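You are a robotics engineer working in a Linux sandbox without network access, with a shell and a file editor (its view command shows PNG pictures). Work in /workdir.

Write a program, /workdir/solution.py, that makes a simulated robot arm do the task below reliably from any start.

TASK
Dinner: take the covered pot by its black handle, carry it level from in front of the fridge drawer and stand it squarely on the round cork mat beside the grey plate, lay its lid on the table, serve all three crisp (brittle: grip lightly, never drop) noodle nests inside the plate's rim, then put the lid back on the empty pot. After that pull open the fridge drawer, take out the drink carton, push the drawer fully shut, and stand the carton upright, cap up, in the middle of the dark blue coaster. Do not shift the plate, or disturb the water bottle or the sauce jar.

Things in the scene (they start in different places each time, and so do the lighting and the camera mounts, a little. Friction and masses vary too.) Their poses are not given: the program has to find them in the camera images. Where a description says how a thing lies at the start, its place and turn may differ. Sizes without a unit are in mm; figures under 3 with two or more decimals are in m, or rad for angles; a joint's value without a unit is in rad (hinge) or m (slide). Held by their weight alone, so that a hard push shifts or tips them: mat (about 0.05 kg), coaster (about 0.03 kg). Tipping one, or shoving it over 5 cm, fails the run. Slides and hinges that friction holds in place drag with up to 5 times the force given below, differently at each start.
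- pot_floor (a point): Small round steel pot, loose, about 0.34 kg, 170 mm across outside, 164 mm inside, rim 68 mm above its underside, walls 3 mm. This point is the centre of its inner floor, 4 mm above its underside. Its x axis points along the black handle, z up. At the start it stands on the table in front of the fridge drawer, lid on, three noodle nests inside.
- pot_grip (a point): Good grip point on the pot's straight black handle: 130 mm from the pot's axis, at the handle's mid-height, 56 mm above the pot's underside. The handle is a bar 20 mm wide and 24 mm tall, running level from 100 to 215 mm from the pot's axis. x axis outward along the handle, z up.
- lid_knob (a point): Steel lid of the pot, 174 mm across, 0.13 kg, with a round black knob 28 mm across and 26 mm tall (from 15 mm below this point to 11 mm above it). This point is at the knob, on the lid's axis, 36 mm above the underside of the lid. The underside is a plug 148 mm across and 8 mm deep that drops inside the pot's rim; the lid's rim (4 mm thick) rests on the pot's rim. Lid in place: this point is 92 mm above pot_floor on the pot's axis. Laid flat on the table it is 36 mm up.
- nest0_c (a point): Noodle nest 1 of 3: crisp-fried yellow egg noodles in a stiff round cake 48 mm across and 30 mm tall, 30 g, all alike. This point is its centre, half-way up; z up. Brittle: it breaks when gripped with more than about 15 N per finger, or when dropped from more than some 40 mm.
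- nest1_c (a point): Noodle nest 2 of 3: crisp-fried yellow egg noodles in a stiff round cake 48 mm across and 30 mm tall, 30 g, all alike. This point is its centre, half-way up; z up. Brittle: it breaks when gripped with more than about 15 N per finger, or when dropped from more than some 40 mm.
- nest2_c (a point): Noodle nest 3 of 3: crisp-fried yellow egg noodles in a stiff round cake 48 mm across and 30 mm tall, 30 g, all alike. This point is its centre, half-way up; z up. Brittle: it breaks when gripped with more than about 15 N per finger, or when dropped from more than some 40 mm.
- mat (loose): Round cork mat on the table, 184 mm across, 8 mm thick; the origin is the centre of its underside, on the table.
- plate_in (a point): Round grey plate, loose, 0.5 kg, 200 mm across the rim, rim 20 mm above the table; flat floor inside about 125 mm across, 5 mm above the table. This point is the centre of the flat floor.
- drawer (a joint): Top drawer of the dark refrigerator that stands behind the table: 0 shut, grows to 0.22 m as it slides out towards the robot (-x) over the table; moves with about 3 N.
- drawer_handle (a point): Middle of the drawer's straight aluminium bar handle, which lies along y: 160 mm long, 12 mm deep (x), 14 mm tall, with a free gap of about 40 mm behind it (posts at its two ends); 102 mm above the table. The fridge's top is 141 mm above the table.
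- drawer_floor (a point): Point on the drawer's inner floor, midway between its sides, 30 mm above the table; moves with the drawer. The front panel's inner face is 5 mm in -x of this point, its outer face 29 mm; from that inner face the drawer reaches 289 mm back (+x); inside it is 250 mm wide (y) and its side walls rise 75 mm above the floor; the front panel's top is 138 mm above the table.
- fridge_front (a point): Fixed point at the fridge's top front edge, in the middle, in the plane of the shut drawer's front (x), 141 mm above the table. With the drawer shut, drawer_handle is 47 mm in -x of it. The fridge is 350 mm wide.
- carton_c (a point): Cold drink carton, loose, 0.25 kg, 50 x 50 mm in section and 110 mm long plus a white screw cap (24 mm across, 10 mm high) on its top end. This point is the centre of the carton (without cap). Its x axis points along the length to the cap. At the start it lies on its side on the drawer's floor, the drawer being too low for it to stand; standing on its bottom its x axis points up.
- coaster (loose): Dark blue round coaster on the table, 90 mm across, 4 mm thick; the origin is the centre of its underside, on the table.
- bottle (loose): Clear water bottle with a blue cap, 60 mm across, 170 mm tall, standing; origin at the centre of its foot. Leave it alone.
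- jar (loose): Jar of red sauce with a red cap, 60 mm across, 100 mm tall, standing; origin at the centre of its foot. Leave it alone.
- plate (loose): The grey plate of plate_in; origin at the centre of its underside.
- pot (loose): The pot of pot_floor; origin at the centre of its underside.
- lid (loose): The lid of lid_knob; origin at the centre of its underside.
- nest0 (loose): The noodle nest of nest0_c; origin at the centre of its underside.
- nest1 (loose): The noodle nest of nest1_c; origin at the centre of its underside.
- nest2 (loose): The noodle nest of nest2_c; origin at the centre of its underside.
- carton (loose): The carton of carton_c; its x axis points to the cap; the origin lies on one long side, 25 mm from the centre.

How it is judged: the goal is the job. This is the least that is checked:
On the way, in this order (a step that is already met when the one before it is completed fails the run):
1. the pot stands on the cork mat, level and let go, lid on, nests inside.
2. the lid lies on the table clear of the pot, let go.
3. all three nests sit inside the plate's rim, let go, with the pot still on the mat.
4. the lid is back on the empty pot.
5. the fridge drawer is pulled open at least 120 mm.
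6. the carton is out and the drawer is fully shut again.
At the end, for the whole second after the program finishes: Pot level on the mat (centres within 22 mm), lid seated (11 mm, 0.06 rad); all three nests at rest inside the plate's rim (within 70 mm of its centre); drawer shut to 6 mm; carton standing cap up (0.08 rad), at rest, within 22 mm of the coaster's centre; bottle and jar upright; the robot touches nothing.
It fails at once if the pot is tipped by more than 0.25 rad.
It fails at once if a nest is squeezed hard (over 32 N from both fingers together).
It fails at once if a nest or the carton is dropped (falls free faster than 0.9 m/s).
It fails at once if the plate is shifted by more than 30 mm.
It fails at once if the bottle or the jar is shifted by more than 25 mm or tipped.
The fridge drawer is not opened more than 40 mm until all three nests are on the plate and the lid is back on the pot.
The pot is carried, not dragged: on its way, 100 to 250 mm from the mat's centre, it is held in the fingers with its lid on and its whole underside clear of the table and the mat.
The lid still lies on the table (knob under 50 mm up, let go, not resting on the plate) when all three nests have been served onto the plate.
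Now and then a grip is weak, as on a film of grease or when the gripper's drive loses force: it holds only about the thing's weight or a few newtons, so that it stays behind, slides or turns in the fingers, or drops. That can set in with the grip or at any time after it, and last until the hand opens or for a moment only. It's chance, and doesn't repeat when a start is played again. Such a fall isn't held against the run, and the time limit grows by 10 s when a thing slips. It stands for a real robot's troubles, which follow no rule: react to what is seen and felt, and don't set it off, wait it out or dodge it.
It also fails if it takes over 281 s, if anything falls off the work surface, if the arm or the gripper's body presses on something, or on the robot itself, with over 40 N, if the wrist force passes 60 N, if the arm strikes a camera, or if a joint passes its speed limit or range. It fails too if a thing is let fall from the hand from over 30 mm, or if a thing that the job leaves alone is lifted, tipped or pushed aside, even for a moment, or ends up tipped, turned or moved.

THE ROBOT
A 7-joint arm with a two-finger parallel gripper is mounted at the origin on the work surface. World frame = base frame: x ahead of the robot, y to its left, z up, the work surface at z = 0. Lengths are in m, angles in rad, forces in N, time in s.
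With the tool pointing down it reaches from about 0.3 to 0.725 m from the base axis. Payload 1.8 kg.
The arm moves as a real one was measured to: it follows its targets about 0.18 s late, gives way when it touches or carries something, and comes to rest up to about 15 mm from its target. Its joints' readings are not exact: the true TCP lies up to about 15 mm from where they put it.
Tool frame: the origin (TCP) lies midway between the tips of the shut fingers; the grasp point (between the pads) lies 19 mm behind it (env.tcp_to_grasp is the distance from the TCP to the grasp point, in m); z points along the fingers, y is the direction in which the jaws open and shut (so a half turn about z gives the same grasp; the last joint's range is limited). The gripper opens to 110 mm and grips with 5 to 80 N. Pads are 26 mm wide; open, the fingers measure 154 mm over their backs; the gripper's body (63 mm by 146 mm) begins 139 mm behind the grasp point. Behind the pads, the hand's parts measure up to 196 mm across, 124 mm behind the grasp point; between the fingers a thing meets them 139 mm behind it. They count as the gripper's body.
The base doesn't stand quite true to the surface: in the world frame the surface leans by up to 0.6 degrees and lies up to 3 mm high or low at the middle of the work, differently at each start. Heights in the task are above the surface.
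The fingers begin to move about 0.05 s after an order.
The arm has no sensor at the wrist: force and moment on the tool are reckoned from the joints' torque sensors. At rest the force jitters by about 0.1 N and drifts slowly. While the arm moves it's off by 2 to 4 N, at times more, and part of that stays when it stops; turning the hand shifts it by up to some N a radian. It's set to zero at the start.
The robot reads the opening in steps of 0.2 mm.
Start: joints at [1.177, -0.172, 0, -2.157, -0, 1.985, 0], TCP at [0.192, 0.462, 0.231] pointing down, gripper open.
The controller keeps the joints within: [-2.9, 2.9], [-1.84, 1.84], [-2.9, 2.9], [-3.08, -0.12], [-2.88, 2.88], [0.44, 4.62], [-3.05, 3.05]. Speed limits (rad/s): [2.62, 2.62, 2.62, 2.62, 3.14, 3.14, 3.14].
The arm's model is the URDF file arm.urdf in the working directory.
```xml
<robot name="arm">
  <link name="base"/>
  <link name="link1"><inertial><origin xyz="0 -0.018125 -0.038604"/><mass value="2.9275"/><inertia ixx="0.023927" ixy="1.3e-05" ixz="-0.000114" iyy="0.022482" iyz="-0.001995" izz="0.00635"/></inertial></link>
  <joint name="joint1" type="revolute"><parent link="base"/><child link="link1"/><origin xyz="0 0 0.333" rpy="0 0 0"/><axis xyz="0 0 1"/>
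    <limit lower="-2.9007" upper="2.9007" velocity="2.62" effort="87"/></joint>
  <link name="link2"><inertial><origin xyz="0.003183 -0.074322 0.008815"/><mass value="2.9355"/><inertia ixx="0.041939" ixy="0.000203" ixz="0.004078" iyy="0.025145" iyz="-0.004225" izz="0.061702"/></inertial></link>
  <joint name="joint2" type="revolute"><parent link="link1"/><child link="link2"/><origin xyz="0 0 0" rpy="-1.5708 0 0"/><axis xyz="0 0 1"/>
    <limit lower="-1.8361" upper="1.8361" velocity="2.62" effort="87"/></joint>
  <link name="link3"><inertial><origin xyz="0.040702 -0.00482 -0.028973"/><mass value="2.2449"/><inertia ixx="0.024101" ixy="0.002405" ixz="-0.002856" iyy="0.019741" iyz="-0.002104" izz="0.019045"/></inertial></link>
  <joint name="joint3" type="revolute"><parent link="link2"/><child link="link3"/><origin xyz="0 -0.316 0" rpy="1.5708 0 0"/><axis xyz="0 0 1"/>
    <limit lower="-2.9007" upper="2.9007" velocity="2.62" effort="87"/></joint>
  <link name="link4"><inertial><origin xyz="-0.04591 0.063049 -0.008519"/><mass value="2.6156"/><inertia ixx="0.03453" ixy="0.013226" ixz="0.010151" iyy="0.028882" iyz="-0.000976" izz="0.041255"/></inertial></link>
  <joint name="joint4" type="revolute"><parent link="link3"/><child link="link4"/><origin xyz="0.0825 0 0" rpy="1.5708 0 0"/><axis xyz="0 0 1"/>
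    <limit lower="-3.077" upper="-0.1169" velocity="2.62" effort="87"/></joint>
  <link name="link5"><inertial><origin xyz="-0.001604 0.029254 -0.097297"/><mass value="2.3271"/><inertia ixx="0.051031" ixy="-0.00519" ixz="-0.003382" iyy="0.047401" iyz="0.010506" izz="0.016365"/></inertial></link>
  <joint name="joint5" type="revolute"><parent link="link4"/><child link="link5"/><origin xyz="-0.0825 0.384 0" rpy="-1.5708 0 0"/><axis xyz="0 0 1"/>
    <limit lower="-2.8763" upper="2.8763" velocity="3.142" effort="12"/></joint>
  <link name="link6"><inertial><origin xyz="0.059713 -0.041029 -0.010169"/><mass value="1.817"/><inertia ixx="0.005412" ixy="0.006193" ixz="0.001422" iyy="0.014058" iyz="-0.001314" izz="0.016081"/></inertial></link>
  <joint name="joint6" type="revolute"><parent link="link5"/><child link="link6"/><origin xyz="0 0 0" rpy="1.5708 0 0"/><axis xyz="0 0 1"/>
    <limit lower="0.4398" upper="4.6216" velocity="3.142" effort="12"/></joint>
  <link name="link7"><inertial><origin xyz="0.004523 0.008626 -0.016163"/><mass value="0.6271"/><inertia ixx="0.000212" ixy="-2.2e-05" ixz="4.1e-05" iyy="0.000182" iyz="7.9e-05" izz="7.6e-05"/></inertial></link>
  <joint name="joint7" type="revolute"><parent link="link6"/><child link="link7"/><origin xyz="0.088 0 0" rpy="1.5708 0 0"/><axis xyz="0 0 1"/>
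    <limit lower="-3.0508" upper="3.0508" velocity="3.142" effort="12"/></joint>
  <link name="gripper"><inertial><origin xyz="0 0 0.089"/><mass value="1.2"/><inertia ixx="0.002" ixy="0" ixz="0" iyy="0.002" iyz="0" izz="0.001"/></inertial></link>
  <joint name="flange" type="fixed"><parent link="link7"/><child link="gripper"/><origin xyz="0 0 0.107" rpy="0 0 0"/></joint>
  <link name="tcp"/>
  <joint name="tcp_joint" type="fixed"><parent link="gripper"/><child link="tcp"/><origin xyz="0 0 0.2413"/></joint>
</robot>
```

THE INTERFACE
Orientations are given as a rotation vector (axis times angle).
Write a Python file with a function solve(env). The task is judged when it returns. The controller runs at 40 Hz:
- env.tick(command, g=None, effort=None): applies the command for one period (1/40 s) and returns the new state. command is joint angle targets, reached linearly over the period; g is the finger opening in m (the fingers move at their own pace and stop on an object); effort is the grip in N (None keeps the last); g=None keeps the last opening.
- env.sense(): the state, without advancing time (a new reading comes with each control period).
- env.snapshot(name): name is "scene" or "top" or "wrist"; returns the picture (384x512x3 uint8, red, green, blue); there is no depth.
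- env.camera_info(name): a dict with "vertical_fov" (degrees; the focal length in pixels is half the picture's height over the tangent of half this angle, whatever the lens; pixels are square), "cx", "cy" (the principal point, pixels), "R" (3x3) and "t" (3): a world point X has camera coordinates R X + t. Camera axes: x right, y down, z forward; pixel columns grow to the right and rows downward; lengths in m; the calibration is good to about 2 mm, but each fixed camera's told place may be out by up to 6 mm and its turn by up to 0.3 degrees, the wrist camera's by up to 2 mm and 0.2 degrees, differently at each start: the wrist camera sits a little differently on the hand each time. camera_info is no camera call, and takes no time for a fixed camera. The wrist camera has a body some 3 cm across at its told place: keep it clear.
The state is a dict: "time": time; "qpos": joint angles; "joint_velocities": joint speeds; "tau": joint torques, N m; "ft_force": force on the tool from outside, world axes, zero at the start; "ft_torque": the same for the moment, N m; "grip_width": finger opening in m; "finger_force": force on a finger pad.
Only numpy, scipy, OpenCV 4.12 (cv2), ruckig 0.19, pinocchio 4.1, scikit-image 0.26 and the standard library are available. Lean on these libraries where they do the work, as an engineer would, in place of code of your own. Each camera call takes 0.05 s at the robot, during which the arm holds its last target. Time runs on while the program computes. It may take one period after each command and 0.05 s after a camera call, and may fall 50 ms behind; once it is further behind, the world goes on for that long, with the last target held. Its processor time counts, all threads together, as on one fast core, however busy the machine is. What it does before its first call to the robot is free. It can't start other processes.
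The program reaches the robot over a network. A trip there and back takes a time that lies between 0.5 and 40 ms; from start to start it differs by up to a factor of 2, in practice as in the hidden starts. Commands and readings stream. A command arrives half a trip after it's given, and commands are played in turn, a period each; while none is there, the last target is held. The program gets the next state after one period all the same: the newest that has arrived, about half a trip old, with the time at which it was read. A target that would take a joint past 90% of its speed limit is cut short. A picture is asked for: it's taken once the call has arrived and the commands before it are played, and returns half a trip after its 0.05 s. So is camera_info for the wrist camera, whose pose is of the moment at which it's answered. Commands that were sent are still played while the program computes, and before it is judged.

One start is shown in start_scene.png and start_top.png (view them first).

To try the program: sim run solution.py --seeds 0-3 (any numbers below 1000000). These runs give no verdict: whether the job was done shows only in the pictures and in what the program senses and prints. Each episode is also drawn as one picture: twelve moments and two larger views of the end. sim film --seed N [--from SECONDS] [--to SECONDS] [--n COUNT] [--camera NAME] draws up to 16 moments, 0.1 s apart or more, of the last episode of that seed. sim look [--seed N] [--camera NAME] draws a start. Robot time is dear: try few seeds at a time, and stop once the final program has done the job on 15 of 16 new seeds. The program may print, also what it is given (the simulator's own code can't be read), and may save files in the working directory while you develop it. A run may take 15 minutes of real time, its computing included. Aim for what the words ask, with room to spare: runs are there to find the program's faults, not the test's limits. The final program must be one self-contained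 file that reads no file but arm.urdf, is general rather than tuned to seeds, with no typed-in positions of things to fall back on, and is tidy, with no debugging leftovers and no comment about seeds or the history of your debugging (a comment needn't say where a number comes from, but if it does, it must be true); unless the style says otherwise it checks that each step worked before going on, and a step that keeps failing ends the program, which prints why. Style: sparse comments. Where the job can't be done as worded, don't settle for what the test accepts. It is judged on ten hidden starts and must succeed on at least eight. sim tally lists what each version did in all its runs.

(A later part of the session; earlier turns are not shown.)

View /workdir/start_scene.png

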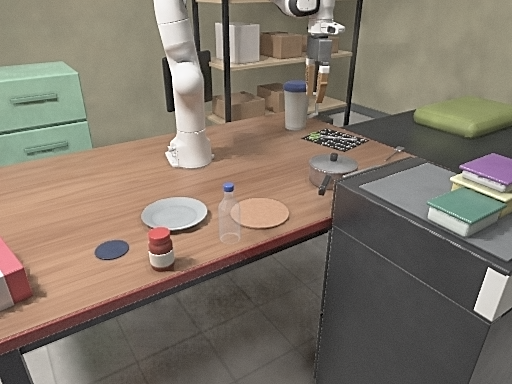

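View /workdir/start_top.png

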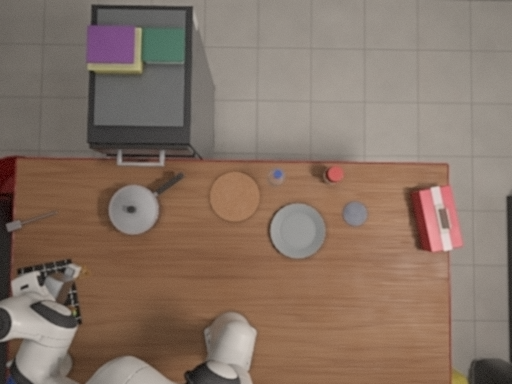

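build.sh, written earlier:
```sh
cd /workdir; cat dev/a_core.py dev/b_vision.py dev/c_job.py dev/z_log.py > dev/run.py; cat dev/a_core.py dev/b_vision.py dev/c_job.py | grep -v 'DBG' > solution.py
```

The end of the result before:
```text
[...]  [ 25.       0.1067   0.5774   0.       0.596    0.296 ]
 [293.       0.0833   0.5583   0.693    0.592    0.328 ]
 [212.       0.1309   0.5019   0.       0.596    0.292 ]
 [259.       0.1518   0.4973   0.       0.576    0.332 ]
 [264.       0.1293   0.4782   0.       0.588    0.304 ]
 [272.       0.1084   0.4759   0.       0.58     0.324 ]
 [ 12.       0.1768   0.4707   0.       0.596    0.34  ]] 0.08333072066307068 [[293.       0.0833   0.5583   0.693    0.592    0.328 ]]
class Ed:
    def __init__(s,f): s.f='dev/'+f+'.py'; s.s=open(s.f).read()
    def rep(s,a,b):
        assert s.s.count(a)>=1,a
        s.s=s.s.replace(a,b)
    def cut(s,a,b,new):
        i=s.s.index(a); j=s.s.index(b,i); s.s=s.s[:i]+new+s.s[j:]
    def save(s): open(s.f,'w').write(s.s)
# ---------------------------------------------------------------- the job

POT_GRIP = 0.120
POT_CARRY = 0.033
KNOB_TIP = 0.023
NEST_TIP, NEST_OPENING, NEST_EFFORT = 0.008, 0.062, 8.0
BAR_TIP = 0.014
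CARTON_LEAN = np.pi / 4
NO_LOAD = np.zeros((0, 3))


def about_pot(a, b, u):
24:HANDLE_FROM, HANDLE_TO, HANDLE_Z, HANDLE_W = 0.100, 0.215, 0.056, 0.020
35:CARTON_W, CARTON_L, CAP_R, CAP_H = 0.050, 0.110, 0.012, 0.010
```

```bash
cd /workdir && PYTHONPATH=dev python3 - <<'E'
from ed import Ed
e=Ed('a_core')
e.rep("HANDLE_FROM, HANDLE_TO, HANDLE_Z, HANDLE_W = 0.100, 0.215,","HANDLE_TO, HANDLE_Z, HANDLE_W = 0.215,")
e.rep("CARTON_W, CARTON_L, CAP_R, CAP_H = 0.050, 0.110, 0.012, 0.010","CARTON_W, CARTON_L = 0.050, 0.110")
e.save()
e=Ed('b_vision')
e.cut("        knob, top = (np.median","            found, best = (underside","""        knob = brightness(view, underside + KNOB_TOP * axes[:, 2], (0.004, 0.008))
        print("DBG lid", tilt, underside, round(share, 2))
        if share > best and brightness(view, centre, (0.035, 0.05)) - knob > 0.27:
""")
e.rep("""def find_lid(view""","""def brightness(view, centre, radii):
    return np.median(view.sample(view.colour, np.array([rim_points(centre, r) for r in radii]))[..., 2])


def find_lid(view""")
e.rep("""lambda p: p.ring(BOTTLE_R) * 0.1 - p.spot(p.green, BOTTLE_R), 0.1)""",
"""lambda p: p.ring(BOTTLE_R).clip(0) * p.spot(np.clip(-p.green, 0, 0.2), BOTTLE_R), 0.02)""")
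e.rep("""search("bar", BAR_Z, bar_score, 0.04)""","""search("bar", BAR_Z, lambda p: bar_score(p) * behind(p, found["pot"]), 0.04)""")
e.rep("""    found = {}
    search("pot\"""","""    def behind(plan, place):
        return (plan.points[..., 0] > place[0] + 0.05) & (span(plan.points, place) < 0.4)

    found = {}
    search("pot\"""")
e.save()
e=Ed('c_job')
e.rep("if contrast < 0.6:","if contrast < 0.45:")
e.rep("{1000 * self.drawer_out:.0f}","{round(1000 * self.drawer_out)}")
e.rep("POT_GRIP = 0.120\n","POT_GRIP, POT_OPENING = 0.120, 0.042\n")
e.rep("""        self.pick("handle", pose(place - 0.021 * UP, yaw), 0.042, HANDLE_W, 80, above=0.05, speed=0.07)
""","""        grip = pose(place - 0.021 * UP, yaw)
        if clearance(placed(hand_points(POT_OPENING), [grip, raised(grip, 0.005)]), self.fridge_shape(0)) < 0.009:
            return self.free_handle()
        self.pick("handle", grip, POT_OPENING, HANDLE_W, 80, above=0.05, speed=0.07)
""")
e.rep("self.let_go(0.042)","self.let_go(POT_OPENING)")
e.rep("""    def carry_pot(self):
""","""    def free_handle(self):
        \"\"\"With the hand slanting in under the drawer's bar, lift the pot a short way out from the fridge.\"\"\"
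        arm, opening, yaw = self.arm, 0.032, near_yaw(self.heading, self.pot)
        in_way = self.fixtures() + [post(self.lid, LID_R, self.lid[2] + LID_RIM),
                                    post(self.lid, KNOB_R, self.lid[2] + KNOB_TOP)]

        def along(hand, distance):
            return hand + np.r_[distance * rotation(hand)[:, 2], 0, 0]

        def cost(option):
            hands = [along(slanting(*option), -back) for back in (0, 0.005, 0.03, 0.06)]
            gap = clearance(placed(hand_points(opening), hands), in_way)
            return 300 * max(0.01 - gap, 0) + option[1] + 30 * option[0]

        def slanting(reach, lean):
            return along(pose(self.pot + reach * unit(yaw) + HANDLE_Z * UP, yaw, lean), 0.021)

        grip = slanting(*min(product(POT_GRIP + np.linspace(0, 0.016, 5), np.linspace(0, 0.9, 10)), key=cost))
        print("DBG slant", grip, clearance(placed(hand_points(opening), grip), in_way))
        arm.opening = opening
        self.travel(along(grip, -0.1))
        arm.move(along(grip, -0.04), speed=0.12)
        arm.settle(0.002)
        try:
            if arm.probe(grip, 7, 0.05) and arm.tip[2] > grip[2] + 0.006:
                raise Retry("the fingers met something above the handle")
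            arm.settle()
            if abs(arm.grip(HANDLE_W, 80) - HANDLE_W) > 0.006:
                raise Retry("the handle is not between the fingers")
            out = np.array([-0.05, 0, 0, 0, 0])
            lifted = grip + [0, 0, 0.012, 0, -0.05]
            arm.move(lifted + 0.1 * out, lifted + out, speed=0.05, accel=0.3, stop=lambda: arm.faltered)
            self.pot = self.pot + np.r_[(arm.hand - grip)[:2], 0]
            self.lid = self.pot + LID_ON_POT * UP
            arm.move(np.r_[arm.hand[:2], grip[2:]], speed=0.03, accel=0.3)
            arm.settle(0.002, 0.4)
        finally:
            arm.release(opening)
            arm.move(along(arm.hand, -0.1), speed=0.15, accel=0.6)

    def carry_pot(self):
""")
e.save()
E
sh dev/build.sh; awk 'length>120' solution.py; python3 dev/t15.py
cat > dev/t19.py <<'E'
exec(open('dev/lib.py').read())
O=pickle.load(open('log/layouts.pkl','rb')); O[100]=dict(O[1],pot=np.array([.4787,.2937,0]),h=-.807,bar=np.array([.6064,.3085,0]))
print(O[269]['jar'],O[293]['bar'])
class Stop(Exception): pass
class A: hand=np.zeros(5)
for s,f in O.items():
    d=Dinner.__new__(Dinner); d.arm=A(); d.drawer_out=0
    for k in ('pot','bar','jar','bottle'): setattr(d,k,f[k])
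    d.heading=f['h']; d.lid=d.pot+LID_ON_POT*UP
    def stop(*a,**k): raise Stop
    def tr(*a): print(s,time.process_time()-t); raise Stop
    d.pot_moved=False; d.pick=stop; d.travel=tr; t=time.process_time()
    try: d.carry_pot()
    except Stop: pass
E
python3 dev/t19.py
```

```text
[ 0.556 -0.452  0.   ] [0.592 0.328 0.   ]
DBG slant [ 0.549   0.2057  0.035  -1.0384  0.    ] 0.011563185064336859
1 0.028750151
DBG slant [ 0.5411  0.2993  0.0367 -1.1436  0.4   ] 0.010177455572190654
210 0.02818767099999997
DBG slant [ 0.5752  0.2225  0.0351 -0.7755  0.1   ] 0.01062616047568923
211 0.028352391000000088
DBG slant [ 0.5386  0.2181  0.0351 -0.8281  0.1   ] 0.009743057838369953
222 0.027886960999999877
DBG slant [0.5583 0.3518 0.0414 1.091  0.8   ] -0.002159255826013593
264 0.02808077099999995
DBG slant [0.5574 0.4045 0.0376 0.9333 0.5   ] -0.010126116343150058
272 0.0282252409999999
DBG slant [ 0.5396  0.2432  0.0351 -0.723   0.1   ] 0.011850257281686784
281 0.028329280999999984
DBG slant [ 0.5563  0.2082  0.035  -1.1436  0.    ] 0.008744745548651608
293 0.02816908100000015
DBG slant [ 0.5674  0.2011  0.0367 -0.807   0.4   ] 0.00728388178776708
100 0.028609390999999817
```

```bash
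cd /workdir && PYTHONPATH=dev python3 - <<'E'
from ed import Ed
e=Ed('c_job')
e.cut("        in_way = self.fixtures() + [post(self.lid, LID_R","        def along(","""        fridge, bar = self.fridge_shape(0)[:2]
        in_way = [fridge, lambda p: np.maximum(bar(p), self.bar[2] + BAR_Z - 0.007 - p[..., 2]),
                  post(self.lid, LID_R, self.lid[2] + LID_RIM), post(self.lid, KNOB_R, self.lid[2] + KNOB_TOP)]

""")
e.rep("""        def cost(option):
            hands = [along(slanting(*option), -back) for back in (0, 0.005, 0.03, 0.06)]
            gap = clearance(placed(hand_points(opening), hands), in_way)
            return 300 * max(0.01 - gap, 0) + option[1] + 30 * option[0]

        def slanting(reach, lean):
            return along(pose(self.pot + reach * unit(yaw) + HANDLE_Z * UP, yaw, lean), 0.021)

        grip = slanting(*min(product(POT_GRIP + np.linspace(0, 0.016, 5), np.linspace(0, 0.9, 10)), key=cost))
""","""        def cost(hand):
            gap = clearance(placed(points, [along(hand, -back) for back in (0, 0.005, 0.03, 0.06)]), in_way)
            return 300 * max(0.012 - gap, 0) + hand[4] + 30 * span(hand, self.pot)

        points = hand_points(opening)
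        grip = min((along(pose(self.pot + reach * unit(yaw) + HANDLE_Z * UP, yaw, lean), 0.021)
                    for reach, lean in grid(POT_GRIP + np.linspace(-0.004, 0.012, 5), np.linspace(0, 0.9, 10))),
                   key=cost)
""")
e.save()
E
sh dev/build.sh; awk 'length>120' solution.py; python3 dev/t19.py
```

```text
[ 0.556 -0.452  0.   ] [0.592 0.328 0.   ]
DBG slant [ 0.551   0.2023  0.035  -1.0384  0.    ] 0.013999999999999999
1 0.010644924000000056
DBG slant [ 0.5386  0.3048  0.0359 -1.1436  0.3   ] 0.00947149207238365
210 0.010313094000000023
DBG slant [ 0.5723  0.2253  0.0351 -0.7755  0.1   ] 0.0134823339034458
211 0.010284403999999858
DBG slant [ 0.5359  0.221   0.0351 -0.8281  0.1   ] 0.012448109575429214
222 0.010274853999999944
DBG slant [0.555  0.3454 0.0387 1.091  0.6   ] 0.00014050547355773033
264 0.010217604000000158
DBG slant [0.5571 0.4041 0.0399 0.9333 0.7   ] 0.0008822216299031703
272 0.010348694000000158
DBG slant [ 0.5366  0.2459  0.0351 -0.723   0.1   ] 0.014849658194307527
281 0.01029735399999998
DBG slant [ 0.5547  0.2119  0.035  -1.1436  0.    ] 0.005104234521201054
293 0.010123014000000152
DBG slant [ 0.5632  0.2054  0.0359 -0.807   0.3   ] 0.009854129406557301
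100 0.01026203399999992
```

```bash
cd /workdir && sim run dev/run.py --seeds 100,272 > out.txt 2>&1; grep -v -E "DBG (lid|roomiest|served|nest|open|set down|held|carton|bar|shifted)" out.txt | cut -c1-200
```

```text
seed 100: ran (182.16 s, 1.68 s of it while the program computed)
  peaks (forces smoothed over 0.04 s; joint_speed as a share of its limit): {'wrist_N': 20.92, 'joint_speed': 0.66}
  printed:
    LOG cbf087
    DBG done find the mat and the drawer 3.2
    DBG contrast 0.80935043
    DBG pot [0.4787 0.2937 0.0028] -0.806850007819989 [0.4324 0.0111 0.0018]
    DBG slant [ 0.5632  0.2054  0.0388 -0.8069  0.3   ] 0.009863782465701767
    DBG contrast 0.955077
    DBG pot [0.4302 0.2944 0.0028] -0.8051763676526251 [0.4324 0.0111 0.0018]
    DBG track 0.86 0.98
    DBG track 0.86 1.0
    DBG track 0.86 1.0
    DBG track 0.85 0.97
    DBG track 0.85 0.98
    DBG track 0.83 0.95
    DBG track 0.84 0.98
    DBG contrast 1.164767
    DBG pot [0.4357 0.0082 0.0117] -2.546613574091885 [0.4324 0.0111 0.0018]
    DBG done stand the pot on the mat 37.6917
    DBG track 0.89 0.93
    DBG done lay the lid on the table 49.4083
    DBG done serve the nests 99.5583
    DBG done see the pot empty 101.9417
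    DBG seat [ 0.0071  0.2174 -0.0081]
    DBG track 0.88 0.84
    DBG seat [ 0.0023 -0.0014  0.06  ]
    DBG done put the lid back 114.9417
    DBG drawer 0.0
    DBG slid 0.2188865111408289 [ 1.2383  0.7207 -0.6203  0.1588 -0.1371 -0.0036]
    DBG drawer 0.2173865111408289
    DBG done open the drawer 125.975
    DBG misfit 0.0009078874036877372
    DBG misfit 0.0010624437840609424
    DBG done take the carton out 143.1667
    DBG drawer 0.2188865111408289
    DBG slid -0.00015897345648308026 [-0.2523  1.8308  1.0356  0.1051  0.0445  0.0052]
    DBG drawer -0.00015897345648308026
    DBG done shut the drawer 157.3917
    DBG misfit 0.0012265050244834575
    DBG off centre [-0.2146 -0.0005  0.0217]
    DBG misfit 0.001858118223762033
    DBG off centre [-0.0003 -0.005   0.059 ]
    DBG done stand the carton on the coaster 180.7083
    Done in 181 s. Off centre: pot 5 mm, lid 3 mm, farthest nest 36 mm, carton 5 mm. Drawer out 0 mm.
seed 272: ran (186.31 s, 1.72 s of it while the program computed)
  peaks (forces smoothed over 0.04 s; joint_speed as a share of its limit): {'wrist_N': 21.48, 'joint_speed': 0.7}
  printed:
    LOG cbc6f3
    DBG done find the mat and the drawer 3.2
    DBG contrast 1.021496
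    DBG pot [0.5041 0.2744 0.0026] 0.9813232791299367 [ 0.4299 -0.0637  0.0017]
    DBG slant [0.5761 0.3821 0.0425 0.9813 0.7   ] 0.00026199765153514173
    DBG contrast 1.0874019
    DBG pot [0.4595 0.2756 0.002 ] 0.9829969192973005 [ 0.4299 -0.0637  0.0017]
    DBG track 0.86 0.97
    DBG track 0.86 0.98
    DBG track 0.87 1.0
    DBG track 0.86 1.0
    DBG track 0.86 0.98
    DBG track 0.86 0.95
    DBG contrast 1.3494316
    DBG pot [ 0.4321 -0.0665  0.0113] 1.9399190134224291 [ 0.4299 -0.0637  0.0017]
    DBG done stand the pot on the mat 40.2417
    DBG track 0.89 0.94
    DBG done lay the lid on the table 51.2333
    DBG done serve the nests 102.2667
    DBG done see the pot empty 104.575
    DBG seat [ 0.0424  0.2706 -0.0084]
    DBG track 0.87 0.91
    DBG seat [ 0.0031 -0.0004  0.06  ]
    DBG done put the lid back 116.9667
    DBG drawer 0.0
    DBG slid 0.21817628217012724 [ 1.6418 -1.9749 -1.5584  0.1434 -0.0248  0.0064]
    DBG drawer 0.21817628217012724
    DBG done open the drawer 128.7583
    DBG misfit 0.000841275724545405
    DBG misfit 0.0010110427848859936
    DBG done take the carton out 145.8833
    DBG drawer 0.21817628217012724
    DBG slid 0.00015680362308601037 [ 0.0602 -1.3839  0.0265  0.0713  0.0557 -0.0575]
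    DBG drawer 0.00015680362308601037
    DBG done shut the drawer 160.35
    DBG misfit 0.0010017059230786024
    DBG off centre [-0.3675  0.0138  0.02  ]
    DBG misfit 0.0017115118871538896
    DBG off centre [ 0.0001 -0.0044  0.059 ]
    DBG done stand the carton on the coaster 184.8917
    Done in 185 s. Off centre: pot 4 mm, lid 3 mm, farthest nest 35 mm, carton 4 mm. Drawer out 0 mm.
seed 100 drawn, picture: /workdir/pics/film_31_100.png
seed 272 drawn, picture: /workdir/pics/film_31_272.png
2 run
```

```bash
cd /workdir && python3 dev/show.py cbc6f3 t 6 17; sim film --seed 272 --from 8 --to 15.5 --n 12 --camera scene
```

View /workdir/m1.png

View /workdir/pics/film_31_272.png

```text
picture: /workdir/pics/part_1_272.png
```

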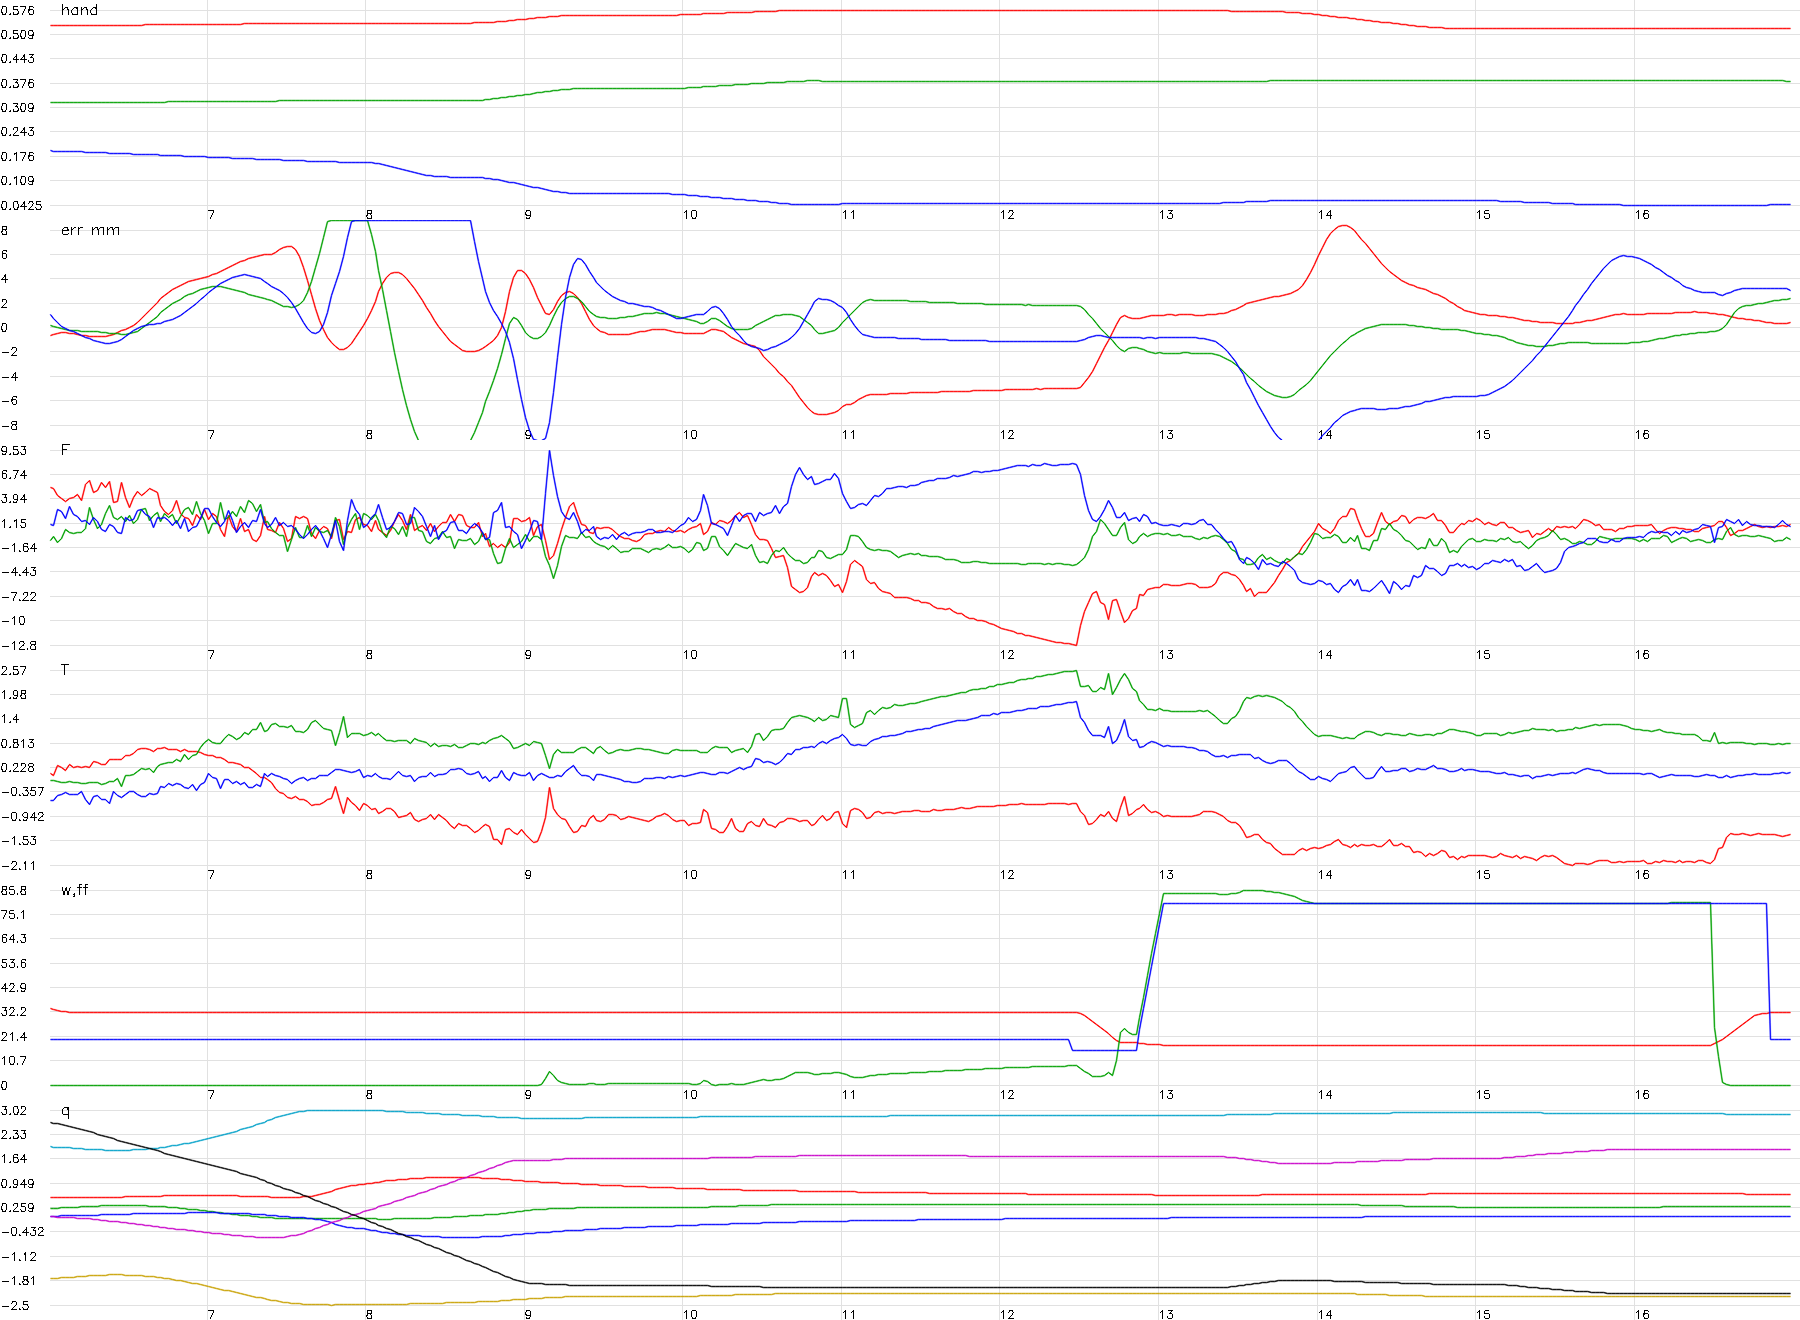

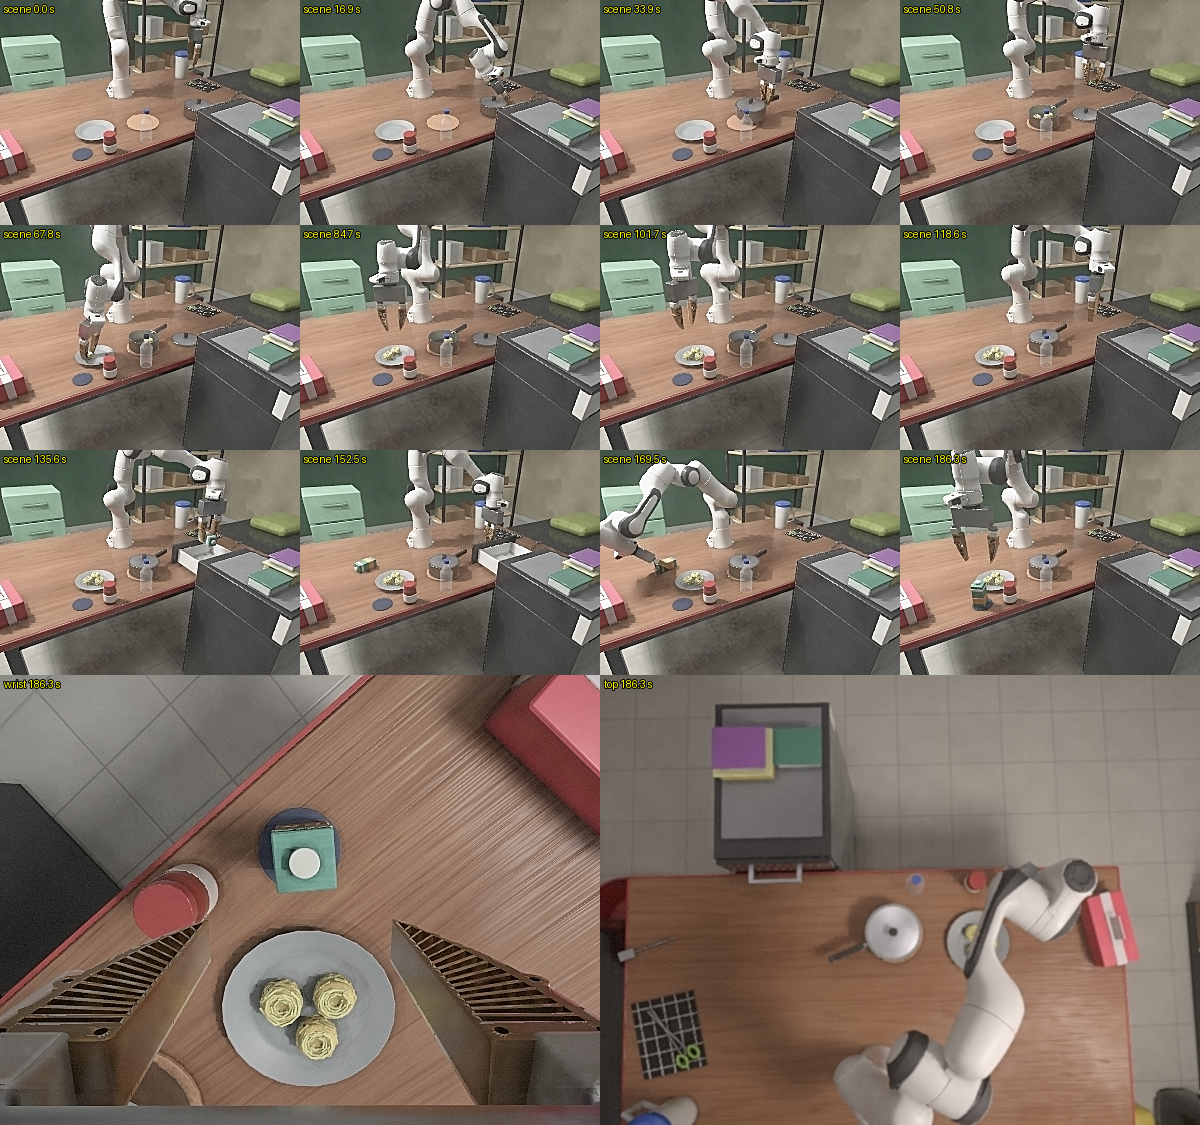

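```bash
cd /workdir && PYTHONPATH=dev python3 - <<'E'
from ed import Ed
e=Ed('c_job')
e.rep("""        self.travel(along(grip, -0.1))
""","""        self.travel(along(grip, -0.1), speed=0.3)
        arm.settle(0.003)
""")
e.rep("np.linspace(0, 0.9, 10))),\n                   key=cost)","np.linspace(0, 0.7, 8))),\n                   key=cost)")
e.save()
E
sh dev/build.sh; awk 'length>120' solution.py; md5sum solution.py; sim run solution.py --seeds 104-109 2>&1 | tee final2.txt
```

```text
0d945c1826a7bf75a44165f8cb186b82  solution.py
seed 104: ran (175.93 s, 1.5 s of it while the program computed)
  peaks (forces smoothed over 0.04 s; joint_speed as a share of its limit): {'wrist_N': 21.22, 'joint_speed': 0.71}
  printed:
    Done in 175 s. Off centre: pot 3 mm, lid 3 mm, farthest nest 49 mm, carton 8 mm. Drawer out 0 mm.
seed 105: ran (173.79 s, 1.48 s of it while the program computed)
  peaks (forces smoothed over 0.04 s; joint_speed as a share of its limit): {'wrist_N': 26.19, 'joint_speed': 0.65}
  printed:
    Done in 172 s. Off centre: pot 5 mm, lid 2 mm, farthest nest 38 mm, carton 7 mm. Drawer out 0 mm.
seed 106: ran (174.42 s, 1.57 s of it while the program computed)
  peaks (forces smoothed over 0.04 s; joint_speed as a share of its limit): {'wrist_N': 21.4, 'joint_speed': 0.65}
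  printed:
    Done in 173 s. Off centre: pot 3 mm, lid 2 mm, farthest nest 35 mm, carton 6 mm. Drawer out 0 mm.
seed 107: ran (168.98 s, 1.53 s of it while the program computed)
  peaks (forces smoothed over 0.04 s; joint_speed as a share of its limit): {'wrist_N': 24.37, 'joint_speed': 0.65}
  printed:
    Done in 168 s. Off centre: pot 6 mm, lid 2 mm, farthest nest 38 mm, carton 5 mm. Drawer out 1 mm.
seed 108: ran (167.21 s, 1.51 s of it while the program computed)
  peaks (forces smoothed over 0.04 s; joint_speed as a share of its limit): {'wrist_N': 22.22, 'joint_speed': 0.69}
  printed:
    Done in 166 s. Off centre: pot 4 mm, lid 2 mm, farthest nest 35 mm, carton 9 mm. Drawer out 2 mm.
seed 109: ran (172.82 s, 1.61 s of it while the program computed)
  peaks (forces smoothed over 0.04 s; joint_speed as a share of its limit): {'wrist_N': 24.78, 'joint_speed': 0.65}
  printed:
    Done in 171 s. Off centre: pot 5 mm, lid 3 mm, farthest nest 39 mm, carton 9 mm. Drawer out -1 mm.
seed 104 drawn, picture: /workdir/pics/film_37_104.png
seed 105 drawn, picture: /workdir/pics/film_37_105.png
seed 106 drawn, picture: /workdir/pics/film_37_106.png
seed 107 drawn, picture: /workdir/pics/film_37_107.png
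seed 108 drawn, picture: /workdir/pics/film_37_108.png
seed 109 drawn, picture: /workdir/pics/film_37_109.png
6 run
```

```bash
cd /workdir && sim run solution.py --seeds 110-114 2>&1 | tee final3.txt
```

View /workdir/pics/film_37_104.png

```text
seed 110: ran (179.42 s, 1.65 s of it while the program computed)
  peaks (forces smoothed over 0.04 s; joint_speed as a share of its limit): {'wrist_N': 22.77, 'joint_speed': 0.65}
  printed:
    63 s, serve the nests: the nest slipped out
    Done in 178 s. Off centre: pot 4 mm, lid 3 mm, farthest nest 35 mm, carton 6 mm. Drawer out 0 mm.
seed 111: ran (54.34 s, 0.58 s of it while the program computed)
  peaks (forces smoothed over 0.04 s; joint_speed as a share of its limit): {'wrist_N': 17.34, 'joint_speed': 0.56}
  printed:
    13 s, stand the pot on the mat: the fingers met something above the handle
    22 s, stand the pot on the mat: the fingers met something above the handle
    31 s, stand the pot on the mat: the fingers met something above the handle
    41 s, stand the pot on the mat: the fingers met something above the handle
    50 s, stand the pot on the mat: the fingers met something above the handle
    Stopped: could not stand the pot on the mat: the fingers met something above the handle
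seed 112: ran (199.11 s, 1.9 s of it while the program computed)
  peaks (forces smoothed over 0.04 s; joint_speed as a share of its limit): {'wrist_N': 24.22, 'joint_speed': 0.65}
  printed:
    15 s, stand the pot on the mat: the pot slipped in the fingers
    80 s, serve the nests: the nest slipped out
    Done in 198 s. Off centre: pot 1 mm, lid 2 mm, farthest nest 35 mm, carton 6 mm. Drawer out 0 mm.
seed 113: ran (186.35 s, 1.52 s of it while the program computed)
  peaks (forces smoothed over 0.04 s; joint_speed as a share of its limit): {'wrist_N': 24.57, 'joint_speed': 0.65}
  printed:
    28 s, lay the lid on the table: the lid slipped out
    106 s, put the lid back: the lid slipped out
    Done in 185 s. Off centre: pot 5 mm, lid 2 mm, farthest nest 42 mm, carton 7 mm. Drawer out -1 mm.
seed 114: ran (179.87 s, 1.52 s of it while the program computed)
  peaks (forces smoothed over 0.04 s; joint_speed as a share of its limit): {'wrist_N': 25.43, 'joint_speed': 0.65}
  printed:
    122 s, take the carton out: the carton slipped out
    Done in 179 s. Off centre: pot 7 mm, lid 2 mm, farthest nest 36 mm, carton 5 mm. Drawer out 0 mm.
seed 110 drawn, picture: /workdir/pics/film_42_110.png
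seed 111 drawn, picture: /workdir/pics/film_42_111.png
seed 112 drawn, picture: /workdir/pics/film_42_112.png
seed 113 drawn, picture: /workdir/pics/film_42_113.png
seed 114 drawn, picture: /workdir/pics/film_42_114.png
5 run
```

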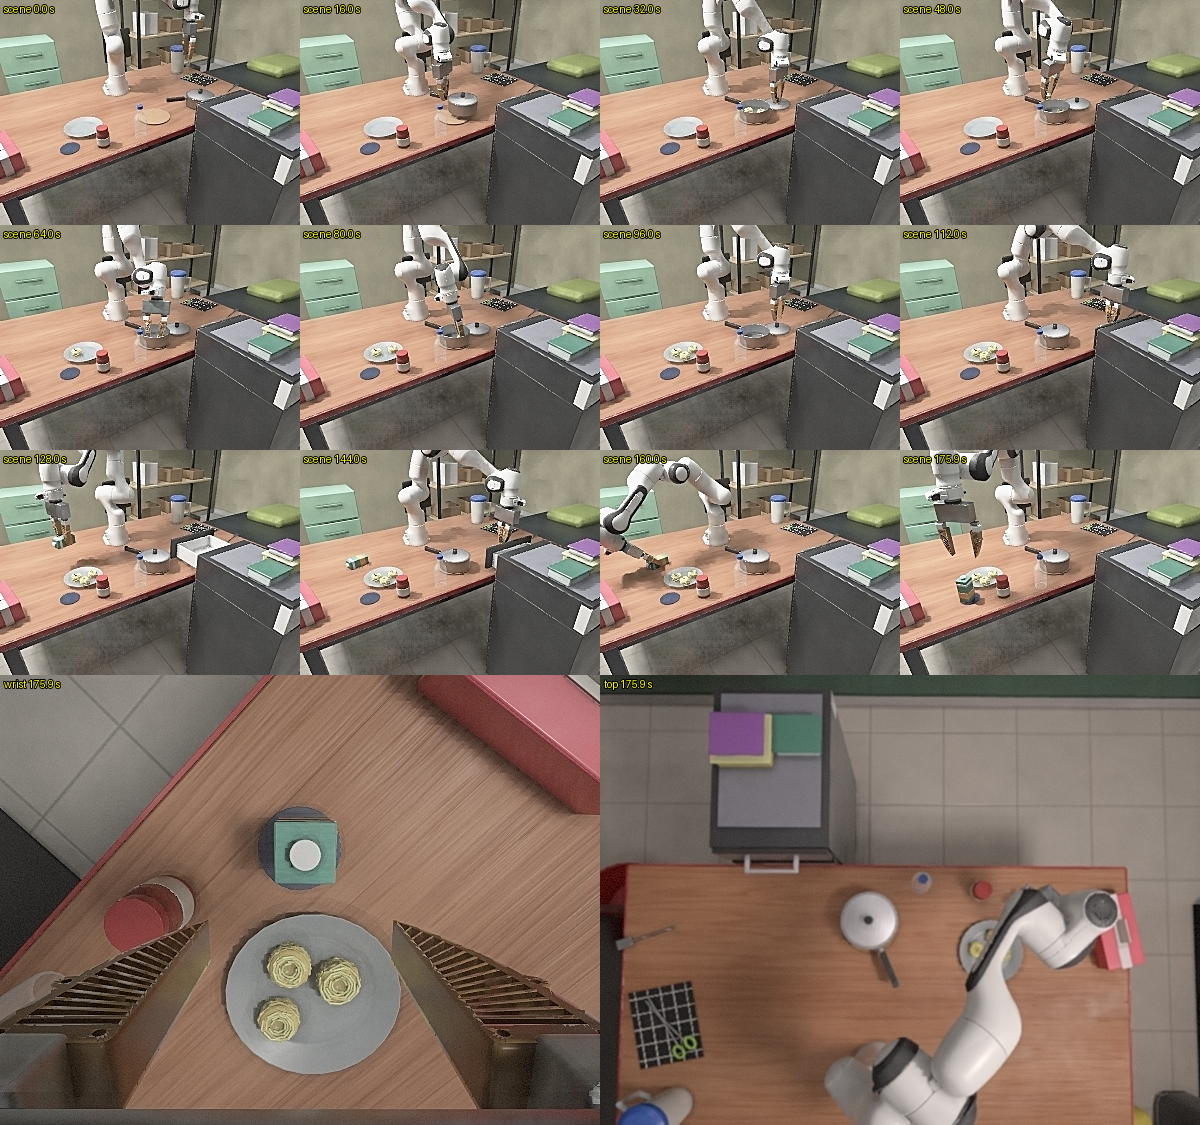

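View /workdir/pics/film_42_111.png

```bash
cd /workdir && sim run dev/run.py --seeds 111 > out.txt 2>&1; cut -c1-200 out.txt; python3 dev/show.py $(grep LOG out.txt | awk '{print $2}') t 7 15
```

View /workdir/m1.png

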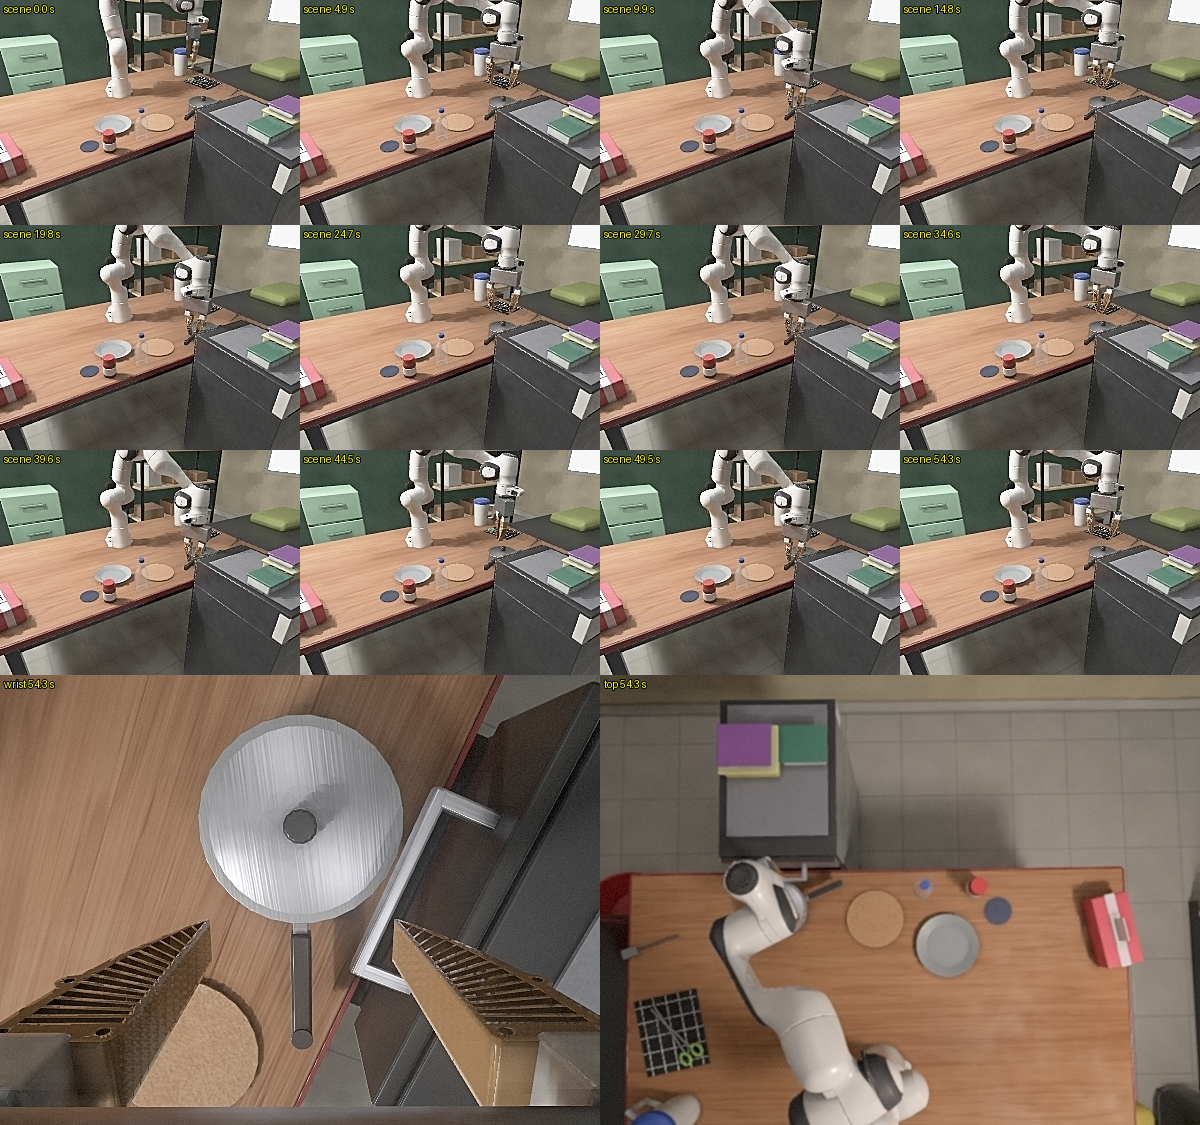

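```text
seed 111: ran (54.47 s, 0.71 s of it while the program computed)
  peaks (forces smoothed over 0.04 s; joint_speed as a share of its limit): {'wrist_N': 17.39, 'joint_speed': 0.56}
  printed:
    LOG 914ee4
    DBG bar [0.6014 0.2938 0.1063] 0.1279196
    DBG done find the mat and the drawer 3.2167
    DBG contrast 1.1164763
    DBG pot [0.5132 0.306  0.0049] -1.1720441877084185 [0.4804 0.0083 0.0043]
    DBG slant [ 0.5598  0.1954  0.0399 -1.172   0.    ] 1.5472291004094835e-05
    13 s, stand the pot on the mat: the fingers met something above the handle
    DBG contrast 1.1106696
    DBG pot [0.5131 0.3056 0.0047] -1.1837596688799665 [0.4804 0.0083 0.0043]
    DBG slant [ 0.5584  0.1945  0.0397 -1.1838  0.    ] 0.0011539004490853898
    22 s, stand the pot on the mat: the fingers met something above the handle
    DBG contrast 1.097759
    DBG pot [0.513  0.3056 0.0047] -1.1820860287126025 [0.4804 0.0083 0.0043]
    DBG slant [ 0.5585  0.1946  0.0397 -1.1821  0.    ] 0.0010659503518224665
    31 s, stand the pot on the mat: the fingers met something above the handle
    DBG contrast 1.1058846
    DBG pot [0.513  0.3056 0.0047] -1.1837596688799665 [0.4804 0.0083 0.0043]
    DBG slant [ 0.5583  0.1945  0.0397 -1.1838  0.    ] 0.0012423280557225767
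    41 s, stand the pot on the mat: the fingers met something above the handle
    DBG contrast 1.0991384
    DBG pot [0.5131 0.3056 0.0047] -1.1854333090473306 [0.4804 0.0083 0.0043]
    DBG slant [ 0.5582  0.1944  0.0397 -1.1854  0.    ] 0.0012996551964883606
    50 s, stand the pot on the mat: the fingers met something above the handle
    DBG contrast 1.1067089
    DBG pot [0.513  0.3056 0.0047] -1.1837596688799665 [0.4804 0.0083 0.0043]
    Stopped: could not stand the pot on the mat: the fingers met something above the handle
seed 111 drawn, picture: /workdir/pics/film_43_111.png
1 run
```

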